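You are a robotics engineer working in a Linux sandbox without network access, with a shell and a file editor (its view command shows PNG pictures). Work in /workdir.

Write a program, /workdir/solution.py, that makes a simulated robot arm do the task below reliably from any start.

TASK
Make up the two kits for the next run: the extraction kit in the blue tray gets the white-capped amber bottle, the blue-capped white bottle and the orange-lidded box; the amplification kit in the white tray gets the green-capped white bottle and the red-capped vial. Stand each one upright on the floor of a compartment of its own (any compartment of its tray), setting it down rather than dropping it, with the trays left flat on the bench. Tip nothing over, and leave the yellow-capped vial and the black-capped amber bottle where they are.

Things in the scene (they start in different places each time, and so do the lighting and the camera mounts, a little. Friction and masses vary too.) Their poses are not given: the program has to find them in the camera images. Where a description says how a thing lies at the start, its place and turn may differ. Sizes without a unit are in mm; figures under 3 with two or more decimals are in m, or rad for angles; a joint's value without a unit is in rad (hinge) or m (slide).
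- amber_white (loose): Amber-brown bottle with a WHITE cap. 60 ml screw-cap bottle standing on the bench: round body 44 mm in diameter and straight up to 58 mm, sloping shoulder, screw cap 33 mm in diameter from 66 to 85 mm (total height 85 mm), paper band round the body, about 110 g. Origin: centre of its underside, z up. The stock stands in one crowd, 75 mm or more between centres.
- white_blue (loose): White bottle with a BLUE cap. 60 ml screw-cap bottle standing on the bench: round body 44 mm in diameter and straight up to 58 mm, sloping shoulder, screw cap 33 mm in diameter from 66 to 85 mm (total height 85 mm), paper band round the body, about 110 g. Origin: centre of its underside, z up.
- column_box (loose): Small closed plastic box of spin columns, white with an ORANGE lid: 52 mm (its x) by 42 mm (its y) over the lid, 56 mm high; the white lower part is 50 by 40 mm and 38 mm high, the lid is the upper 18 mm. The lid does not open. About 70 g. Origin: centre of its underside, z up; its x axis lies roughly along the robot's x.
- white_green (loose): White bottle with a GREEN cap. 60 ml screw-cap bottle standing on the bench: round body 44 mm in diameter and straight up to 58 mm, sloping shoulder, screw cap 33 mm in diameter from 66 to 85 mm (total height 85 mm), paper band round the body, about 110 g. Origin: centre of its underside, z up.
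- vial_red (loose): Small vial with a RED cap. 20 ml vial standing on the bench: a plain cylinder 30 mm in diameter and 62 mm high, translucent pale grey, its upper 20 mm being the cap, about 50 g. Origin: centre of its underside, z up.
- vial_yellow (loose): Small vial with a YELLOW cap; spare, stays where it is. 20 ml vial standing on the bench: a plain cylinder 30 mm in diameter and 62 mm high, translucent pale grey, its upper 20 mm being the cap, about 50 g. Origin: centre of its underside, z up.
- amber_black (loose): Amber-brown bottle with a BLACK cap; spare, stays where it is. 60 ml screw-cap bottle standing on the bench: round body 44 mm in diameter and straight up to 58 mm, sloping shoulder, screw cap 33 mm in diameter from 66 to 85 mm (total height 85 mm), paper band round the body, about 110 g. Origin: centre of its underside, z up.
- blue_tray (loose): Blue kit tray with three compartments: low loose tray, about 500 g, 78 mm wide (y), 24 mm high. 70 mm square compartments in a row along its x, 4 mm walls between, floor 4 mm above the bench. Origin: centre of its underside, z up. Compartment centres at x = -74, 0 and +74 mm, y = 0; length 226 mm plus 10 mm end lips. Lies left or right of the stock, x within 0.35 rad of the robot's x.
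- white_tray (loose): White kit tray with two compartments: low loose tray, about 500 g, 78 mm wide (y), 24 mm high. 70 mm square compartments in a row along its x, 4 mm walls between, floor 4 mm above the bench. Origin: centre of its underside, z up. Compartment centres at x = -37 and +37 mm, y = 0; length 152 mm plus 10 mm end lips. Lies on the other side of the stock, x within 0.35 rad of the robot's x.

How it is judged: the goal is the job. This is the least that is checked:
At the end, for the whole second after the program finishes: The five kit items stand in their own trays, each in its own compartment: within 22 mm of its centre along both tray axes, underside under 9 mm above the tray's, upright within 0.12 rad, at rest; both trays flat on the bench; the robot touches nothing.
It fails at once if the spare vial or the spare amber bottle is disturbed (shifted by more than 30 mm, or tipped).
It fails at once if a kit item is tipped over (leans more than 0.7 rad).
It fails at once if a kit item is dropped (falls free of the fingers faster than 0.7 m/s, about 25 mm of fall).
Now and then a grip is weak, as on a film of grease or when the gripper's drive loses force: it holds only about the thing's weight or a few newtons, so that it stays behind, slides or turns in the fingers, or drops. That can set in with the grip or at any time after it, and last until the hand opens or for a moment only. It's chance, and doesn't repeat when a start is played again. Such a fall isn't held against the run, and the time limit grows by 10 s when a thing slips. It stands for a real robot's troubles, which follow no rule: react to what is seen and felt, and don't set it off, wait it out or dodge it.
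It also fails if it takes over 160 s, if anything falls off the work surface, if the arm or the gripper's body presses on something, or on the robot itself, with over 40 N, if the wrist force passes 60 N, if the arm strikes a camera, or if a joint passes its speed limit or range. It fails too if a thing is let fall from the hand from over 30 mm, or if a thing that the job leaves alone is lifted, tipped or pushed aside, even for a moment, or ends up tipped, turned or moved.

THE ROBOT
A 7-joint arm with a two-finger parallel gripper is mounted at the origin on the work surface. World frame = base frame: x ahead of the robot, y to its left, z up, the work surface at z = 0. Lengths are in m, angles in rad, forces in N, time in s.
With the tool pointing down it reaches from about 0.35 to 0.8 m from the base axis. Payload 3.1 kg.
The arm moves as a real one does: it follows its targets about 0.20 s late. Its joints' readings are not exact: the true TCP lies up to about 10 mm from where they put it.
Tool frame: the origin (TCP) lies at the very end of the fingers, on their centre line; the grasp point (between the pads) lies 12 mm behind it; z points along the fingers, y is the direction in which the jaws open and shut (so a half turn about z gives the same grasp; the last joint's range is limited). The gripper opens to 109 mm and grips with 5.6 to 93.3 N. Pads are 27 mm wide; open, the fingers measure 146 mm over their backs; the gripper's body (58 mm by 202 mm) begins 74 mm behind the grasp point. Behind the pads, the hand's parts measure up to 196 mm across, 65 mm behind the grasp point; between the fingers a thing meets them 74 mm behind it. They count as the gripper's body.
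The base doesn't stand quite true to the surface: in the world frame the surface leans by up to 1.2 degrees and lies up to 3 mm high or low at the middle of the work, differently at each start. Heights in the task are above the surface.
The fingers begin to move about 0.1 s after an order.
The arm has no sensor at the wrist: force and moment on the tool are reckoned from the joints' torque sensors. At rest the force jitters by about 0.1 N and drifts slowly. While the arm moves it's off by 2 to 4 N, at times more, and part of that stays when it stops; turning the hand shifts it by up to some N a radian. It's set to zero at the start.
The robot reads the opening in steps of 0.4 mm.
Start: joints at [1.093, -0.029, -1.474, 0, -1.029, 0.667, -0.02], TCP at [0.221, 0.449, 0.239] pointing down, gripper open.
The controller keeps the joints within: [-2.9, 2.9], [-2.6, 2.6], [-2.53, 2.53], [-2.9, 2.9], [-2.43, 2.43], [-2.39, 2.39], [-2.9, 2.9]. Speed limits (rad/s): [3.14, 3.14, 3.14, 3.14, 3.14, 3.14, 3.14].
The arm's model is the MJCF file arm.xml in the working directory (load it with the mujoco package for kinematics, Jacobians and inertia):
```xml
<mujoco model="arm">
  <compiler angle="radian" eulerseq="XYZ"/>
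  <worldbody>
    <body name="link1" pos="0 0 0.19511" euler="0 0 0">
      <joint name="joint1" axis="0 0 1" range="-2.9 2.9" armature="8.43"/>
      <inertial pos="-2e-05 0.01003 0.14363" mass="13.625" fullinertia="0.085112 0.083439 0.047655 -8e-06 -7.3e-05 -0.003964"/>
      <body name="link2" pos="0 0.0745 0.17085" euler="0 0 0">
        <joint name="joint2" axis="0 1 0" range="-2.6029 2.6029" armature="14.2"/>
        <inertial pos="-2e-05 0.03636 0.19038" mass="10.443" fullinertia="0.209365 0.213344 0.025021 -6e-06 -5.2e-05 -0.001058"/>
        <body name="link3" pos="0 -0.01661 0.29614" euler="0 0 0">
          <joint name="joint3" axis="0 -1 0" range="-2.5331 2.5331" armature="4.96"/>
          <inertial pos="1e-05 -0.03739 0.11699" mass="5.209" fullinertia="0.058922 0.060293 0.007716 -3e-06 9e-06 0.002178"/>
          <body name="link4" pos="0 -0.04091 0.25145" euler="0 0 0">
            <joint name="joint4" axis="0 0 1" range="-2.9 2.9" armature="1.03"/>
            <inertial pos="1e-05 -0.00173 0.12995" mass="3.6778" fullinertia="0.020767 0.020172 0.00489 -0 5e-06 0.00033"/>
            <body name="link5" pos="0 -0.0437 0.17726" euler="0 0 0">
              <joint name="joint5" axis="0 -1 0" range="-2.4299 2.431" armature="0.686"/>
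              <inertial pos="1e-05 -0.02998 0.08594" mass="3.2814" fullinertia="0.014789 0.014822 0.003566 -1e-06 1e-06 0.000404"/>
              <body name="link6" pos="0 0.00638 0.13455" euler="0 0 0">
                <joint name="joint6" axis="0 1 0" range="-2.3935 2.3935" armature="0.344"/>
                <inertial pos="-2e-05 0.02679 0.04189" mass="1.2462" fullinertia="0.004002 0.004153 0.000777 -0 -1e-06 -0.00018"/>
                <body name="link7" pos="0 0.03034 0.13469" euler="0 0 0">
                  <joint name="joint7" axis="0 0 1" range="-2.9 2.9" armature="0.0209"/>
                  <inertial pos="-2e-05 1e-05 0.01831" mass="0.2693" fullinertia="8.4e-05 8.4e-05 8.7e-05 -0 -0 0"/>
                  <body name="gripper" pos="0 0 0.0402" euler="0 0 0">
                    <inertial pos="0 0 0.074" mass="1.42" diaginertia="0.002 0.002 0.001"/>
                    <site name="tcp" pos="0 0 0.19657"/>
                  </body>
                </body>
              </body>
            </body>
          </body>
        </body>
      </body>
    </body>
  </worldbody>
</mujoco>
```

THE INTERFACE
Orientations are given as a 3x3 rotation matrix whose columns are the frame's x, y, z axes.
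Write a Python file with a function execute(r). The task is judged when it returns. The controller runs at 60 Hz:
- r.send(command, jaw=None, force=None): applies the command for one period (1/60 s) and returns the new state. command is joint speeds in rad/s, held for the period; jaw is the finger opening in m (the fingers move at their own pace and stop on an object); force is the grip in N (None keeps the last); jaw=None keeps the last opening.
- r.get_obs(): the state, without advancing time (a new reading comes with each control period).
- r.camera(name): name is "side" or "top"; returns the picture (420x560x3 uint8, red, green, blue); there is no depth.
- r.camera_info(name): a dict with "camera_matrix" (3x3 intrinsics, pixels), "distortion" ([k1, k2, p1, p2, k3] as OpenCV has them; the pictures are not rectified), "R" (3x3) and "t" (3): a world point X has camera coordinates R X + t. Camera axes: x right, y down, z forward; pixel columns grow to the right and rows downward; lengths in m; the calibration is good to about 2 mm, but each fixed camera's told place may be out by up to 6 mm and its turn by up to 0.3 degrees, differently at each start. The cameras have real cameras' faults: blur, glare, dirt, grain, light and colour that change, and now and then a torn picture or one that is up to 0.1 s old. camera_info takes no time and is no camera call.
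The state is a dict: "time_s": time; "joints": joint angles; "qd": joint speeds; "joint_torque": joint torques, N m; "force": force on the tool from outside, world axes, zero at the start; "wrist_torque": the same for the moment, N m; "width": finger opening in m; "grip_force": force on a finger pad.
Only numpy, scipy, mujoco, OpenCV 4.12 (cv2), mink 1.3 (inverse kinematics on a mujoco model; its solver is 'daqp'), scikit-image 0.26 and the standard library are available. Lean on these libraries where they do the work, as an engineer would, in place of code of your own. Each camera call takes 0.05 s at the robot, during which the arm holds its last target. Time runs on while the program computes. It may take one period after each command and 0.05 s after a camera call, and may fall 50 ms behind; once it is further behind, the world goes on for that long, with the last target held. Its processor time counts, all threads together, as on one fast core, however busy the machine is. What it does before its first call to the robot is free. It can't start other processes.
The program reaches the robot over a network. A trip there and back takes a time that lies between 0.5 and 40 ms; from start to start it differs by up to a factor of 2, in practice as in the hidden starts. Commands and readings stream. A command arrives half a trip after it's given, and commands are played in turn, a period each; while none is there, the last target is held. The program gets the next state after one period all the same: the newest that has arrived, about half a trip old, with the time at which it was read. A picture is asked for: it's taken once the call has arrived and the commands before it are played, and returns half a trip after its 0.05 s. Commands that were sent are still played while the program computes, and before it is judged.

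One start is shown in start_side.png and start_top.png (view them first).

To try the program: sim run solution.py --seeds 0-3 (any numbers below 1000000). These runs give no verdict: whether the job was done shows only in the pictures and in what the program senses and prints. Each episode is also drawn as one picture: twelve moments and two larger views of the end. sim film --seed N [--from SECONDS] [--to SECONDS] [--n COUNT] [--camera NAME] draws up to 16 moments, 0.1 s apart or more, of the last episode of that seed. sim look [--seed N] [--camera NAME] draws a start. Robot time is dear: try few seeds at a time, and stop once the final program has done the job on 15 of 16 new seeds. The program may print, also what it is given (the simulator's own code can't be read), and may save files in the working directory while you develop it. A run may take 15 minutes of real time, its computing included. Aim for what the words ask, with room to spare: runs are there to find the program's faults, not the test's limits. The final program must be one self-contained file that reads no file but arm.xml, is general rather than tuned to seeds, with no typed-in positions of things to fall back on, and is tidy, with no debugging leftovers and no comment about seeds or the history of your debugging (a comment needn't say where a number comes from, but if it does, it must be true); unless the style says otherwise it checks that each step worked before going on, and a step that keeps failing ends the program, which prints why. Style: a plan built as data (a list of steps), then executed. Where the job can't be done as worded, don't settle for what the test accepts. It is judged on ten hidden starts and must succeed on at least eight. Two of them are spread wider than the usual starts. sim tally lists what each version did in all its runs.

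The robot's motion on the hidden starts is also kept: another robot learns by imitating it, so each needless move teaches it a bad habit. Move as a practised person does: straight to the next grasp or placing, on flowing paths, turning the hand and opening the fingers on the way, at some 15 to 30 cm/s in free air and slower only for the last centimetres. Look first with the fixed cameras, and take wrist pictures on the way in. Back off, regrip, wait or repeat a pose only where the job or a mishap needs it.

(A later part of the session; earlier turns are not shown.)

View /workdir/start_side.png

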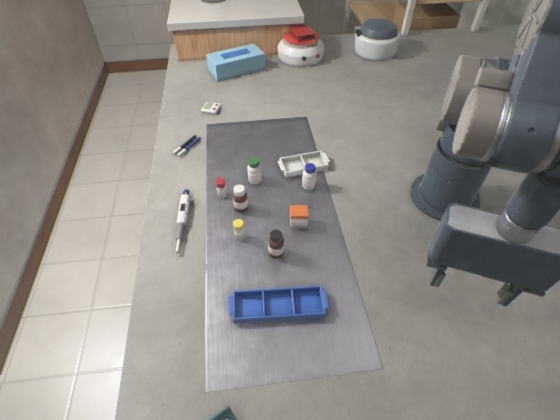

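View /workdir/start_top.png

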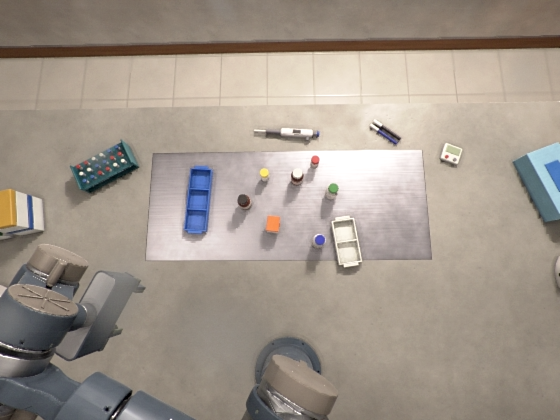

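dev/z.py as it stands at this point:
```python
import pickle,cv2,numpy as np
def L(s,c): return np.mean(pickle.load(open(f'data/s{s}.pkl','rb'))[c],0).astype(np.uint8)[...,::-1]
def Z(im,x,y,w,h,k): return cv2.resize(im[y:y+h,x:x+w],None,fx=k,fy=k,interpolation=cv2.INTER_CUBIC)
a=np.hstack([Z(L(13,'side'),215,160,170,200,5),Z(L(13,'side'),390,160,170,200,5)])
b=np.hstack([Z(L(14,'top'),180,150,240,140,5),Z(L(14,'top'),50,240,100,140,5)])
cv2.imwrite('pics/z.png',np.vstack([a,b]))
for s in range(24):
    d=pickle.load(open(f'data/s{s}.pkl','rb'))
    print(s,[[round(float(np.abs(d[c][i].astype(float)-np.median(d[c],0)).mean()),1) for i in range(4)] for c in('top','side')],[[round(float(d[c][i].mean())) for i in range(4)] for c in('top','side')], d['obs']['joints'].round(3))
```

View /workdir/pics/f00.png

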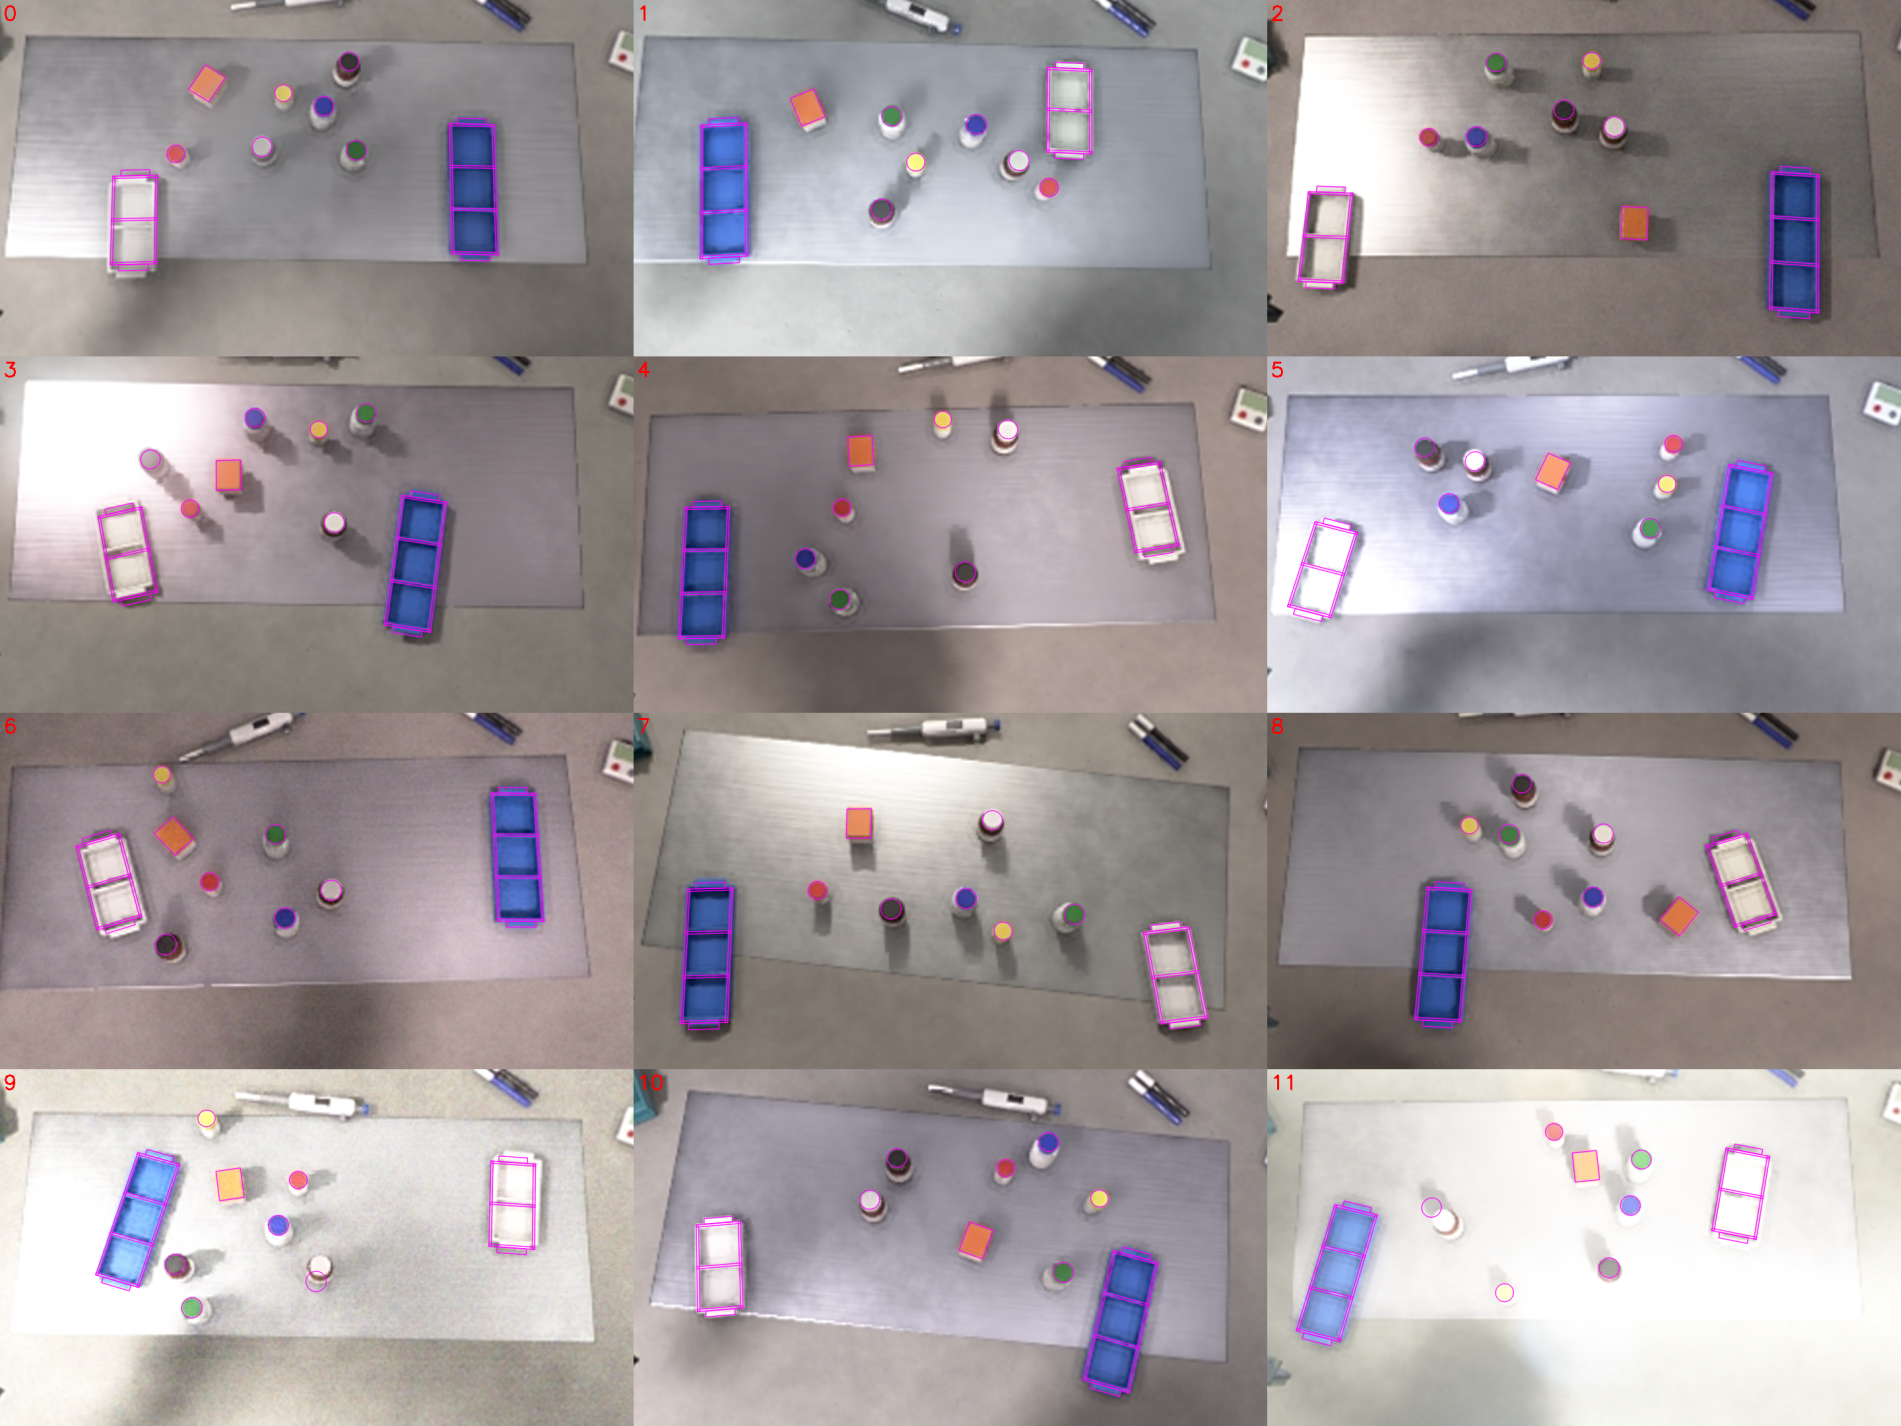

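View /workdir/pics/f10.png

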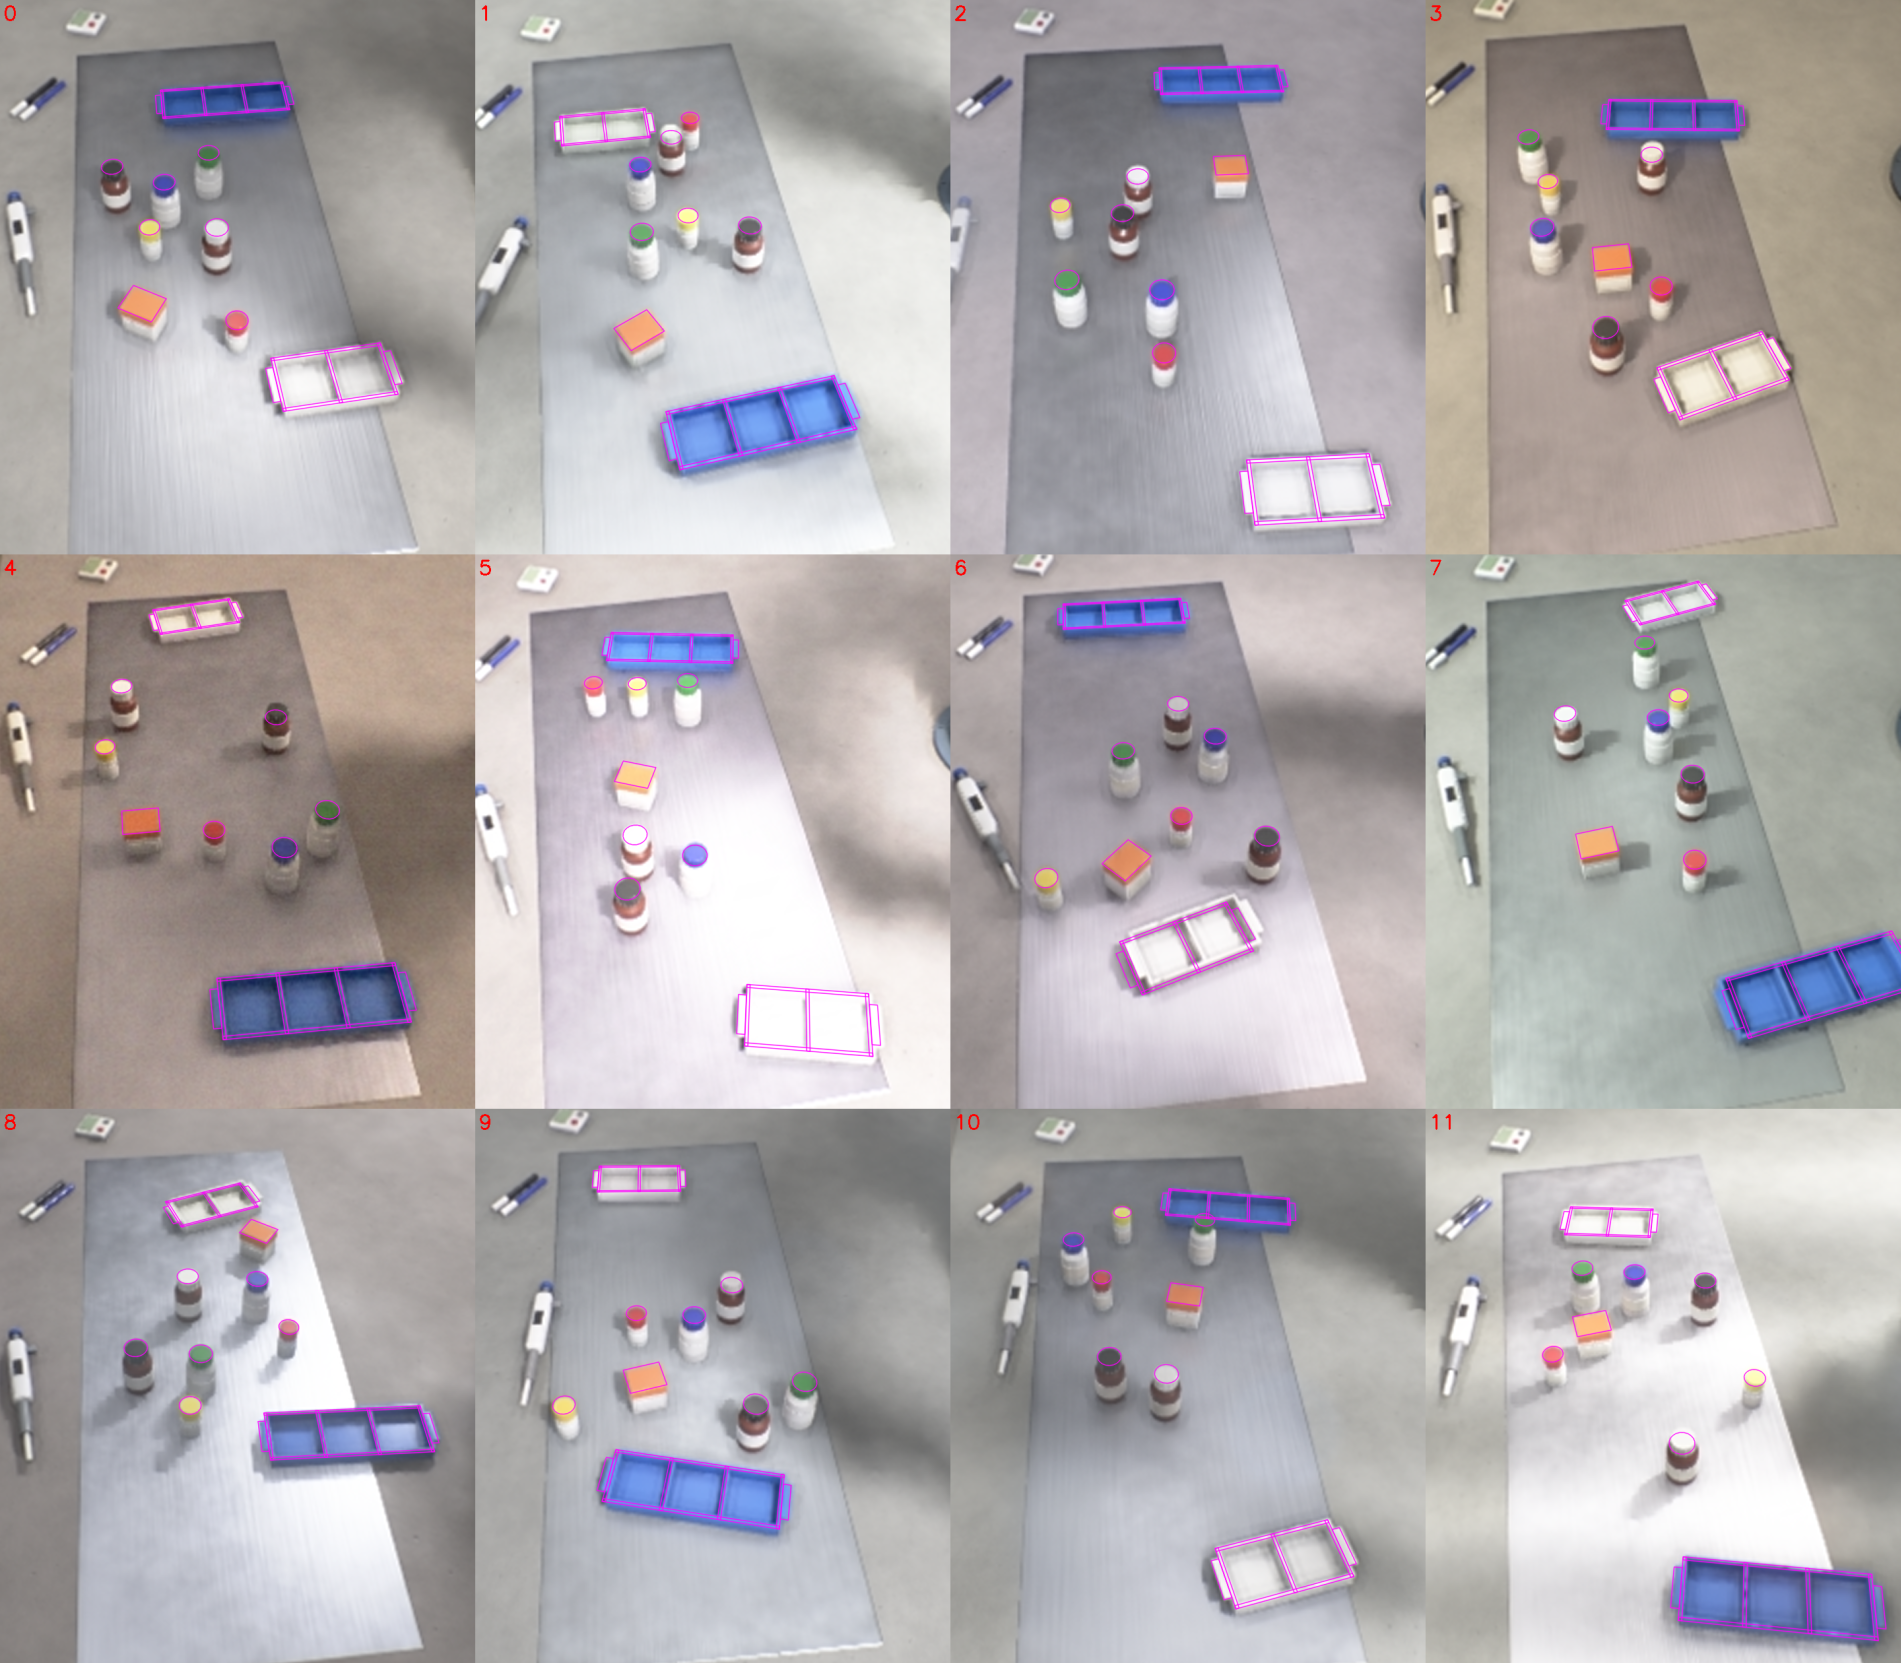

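```bash
cd /workdir; cat > dev/ident.py <<'E'
import numpy as np, pickle, mujoco, mink, time
from scipy.spatial.transform import Rotation
m=mujoco.MjModel.from_xml_path('arm.xml')
def execute(r):
    o=r.get_obs(); q=np.array(o['joints']); cfg=mink.Configuration(m,q.copy())
    T=mink.FrameTask('tcp','site',1.0,1.0); P=mink.PostureTask(m,1e-2); P.set_target(q)
    log=[];pics=[]
    def pose(): 
        t=cfg.get_transform_frame_to_world('tcp','site'); return t.translation().copy(),t.rotation().as_matrix()
    def step(p,R,**k):
        T.set_target(mink.SE3.from_rotation_and_translation(mink.SO3.from_matrix(R),p))
        v=mink.solve_ik(cfg,[T,P],1/60,'daqp',1e-6); cfg.integrate_inplace(v,1/60)
        o=r.send(v,**k); log.append((cfg.q.copy(),o,k)); return o
    def go(p1,yaw,Tm,**k):
        p0,R0=pose(); R1=Rotation.from_euler('z',yaw).as_matrix()@np.diag([1.,-1,-1])
        w=Rotation.from_matrix(R1@R0.T).as_rotvec(); n=int(Tm*60)
        for i in range(1,n+1):
            s=i/n; s=s**3*(10-15*s+6*s*s); step(p0+s*(np.array(p1)-p0),Rotation.from_rotvec(w*s).as_matrix()@R0,**k)
    def hold(n,**k):
        p,R=pose()
        for i in range(n): o=step(p,R,**k)
        return o
    def snap(): pics.append((r.get_obs(),r.camera('top'),r.camera('side')))
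    p,R=pose(); print(p,R.round(3),np.arctan2(R[1,0],R[0,0]))
    snap(); hold(20)
    go([.55,.1,.14],np.pi,2.2); hold(50); snap()
    hold(50,jaw=0.07); snap()
    go([.55,-.2,.14],np.pi*.6,1.8); hold(50); snap()
    hold(80,jaw=0.0,force=20)
    go([.5,.0,.14],np.pi,1.5); go([.38,0,.14],np.pi,1); go([.38,0,.03],np.pi,1); o=hold(30); f0=o['force'][2]
    p,R=pose()
    for i in range(200):
        p[2]-=.015/60; o=step(p,R)
        if o['force'][2]-f0>6: break
    hold(40); snap()
    go([.38,0,.1],np.pi,1); hold(40,jaw=.07)
    pickle.dump((log,pics,{c:r.camera_info(c) for c in('top','side')}),open('/workdir/data/ident.pkl','wb'))
E
sim run dev/ident.py --seeds 0
cat > dev/an.py <<'E'
import pickle,numpy as np,mujoco,cv2
import matplotlib; matplotlib.use('Agg'); import matplotlib.pyplot as plt
m=mujoco.MjModel.from_xml_path('arm.xml');d=mujoco.MjData(m)
def fk(q): d.qpos[:]=q; mujoco.mj_kinematics(m,d); return d.site_xpos[0].copy()
log,pics,info=pickle.load(open('data/ident.pkl','rb'))
t=np.array([o['time_s'] for _,o,_ in log]);qc=np.array([q for q,_,_ in log]);q=np.array([o['joints'] for _,o,_ in log])
pc=np.array([fk(x) for x in qc]);p=np.array([fk(x) for x in q])
f,a=plt.subplots(6,1,figsize=(18,16),sharex=True)
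a[0].plot(t,pc,'--');a[0].plot(t,p);a[1].plot(t,(q-qc));a[1].set_ylim(-.03,.03)
a[2].plot(t,(p-pc)*1000);a[2].set_ylim(-12,12);a[3].plot(t,[o['force'] for _,o,_ in log]);a[4].plot(t,[o['wrist_torque'] for _,o,_ in log])
a[5].plot(t,[[o['width']*1000,o['grip_force']] for _,o,_ in log])
for x in a:x.grid()
plt.tight_layout();plt.savefig('pics/an.png',dpi=90)
cv2.imwrite('pics/z.png',np.vstack([np.hstack([cv2.resize(x[k][40:340,130:430,::-1],None,fx=1.6,fy=1.6) for x in pics[1:]]) for k in(1,2)]))
E
python dev/an.py
```

```text
seed 0: ran (18.56 s)
  peaks (forces smoothed over 0.04 s; joint_speed as a share of its limit): {'wrist_N': 35.08, 'joint_speed': 0.35}
  printed:
    [0.21712056 0.44257413 0.22868378] [[-0.442 -0.897 -0.011]
     [-0.897  0.442 -0.018]
     [ 0.021  0.002 -1.   ]] -2.028399098482647
seed 0 drawn, picture: /workdir/pics/film_25_0.png
1 run
Traceback (most recent call last):
  File "/workdir/dev/an.py", line 2, in <module>
    import matplotlib; matplotlib.use('Agg'); import matplotlib.pyplot as plt
    ^^^^^^^^^^^^^^^^^
ModuleNotFoundError: No module named 'matplotlib'
```

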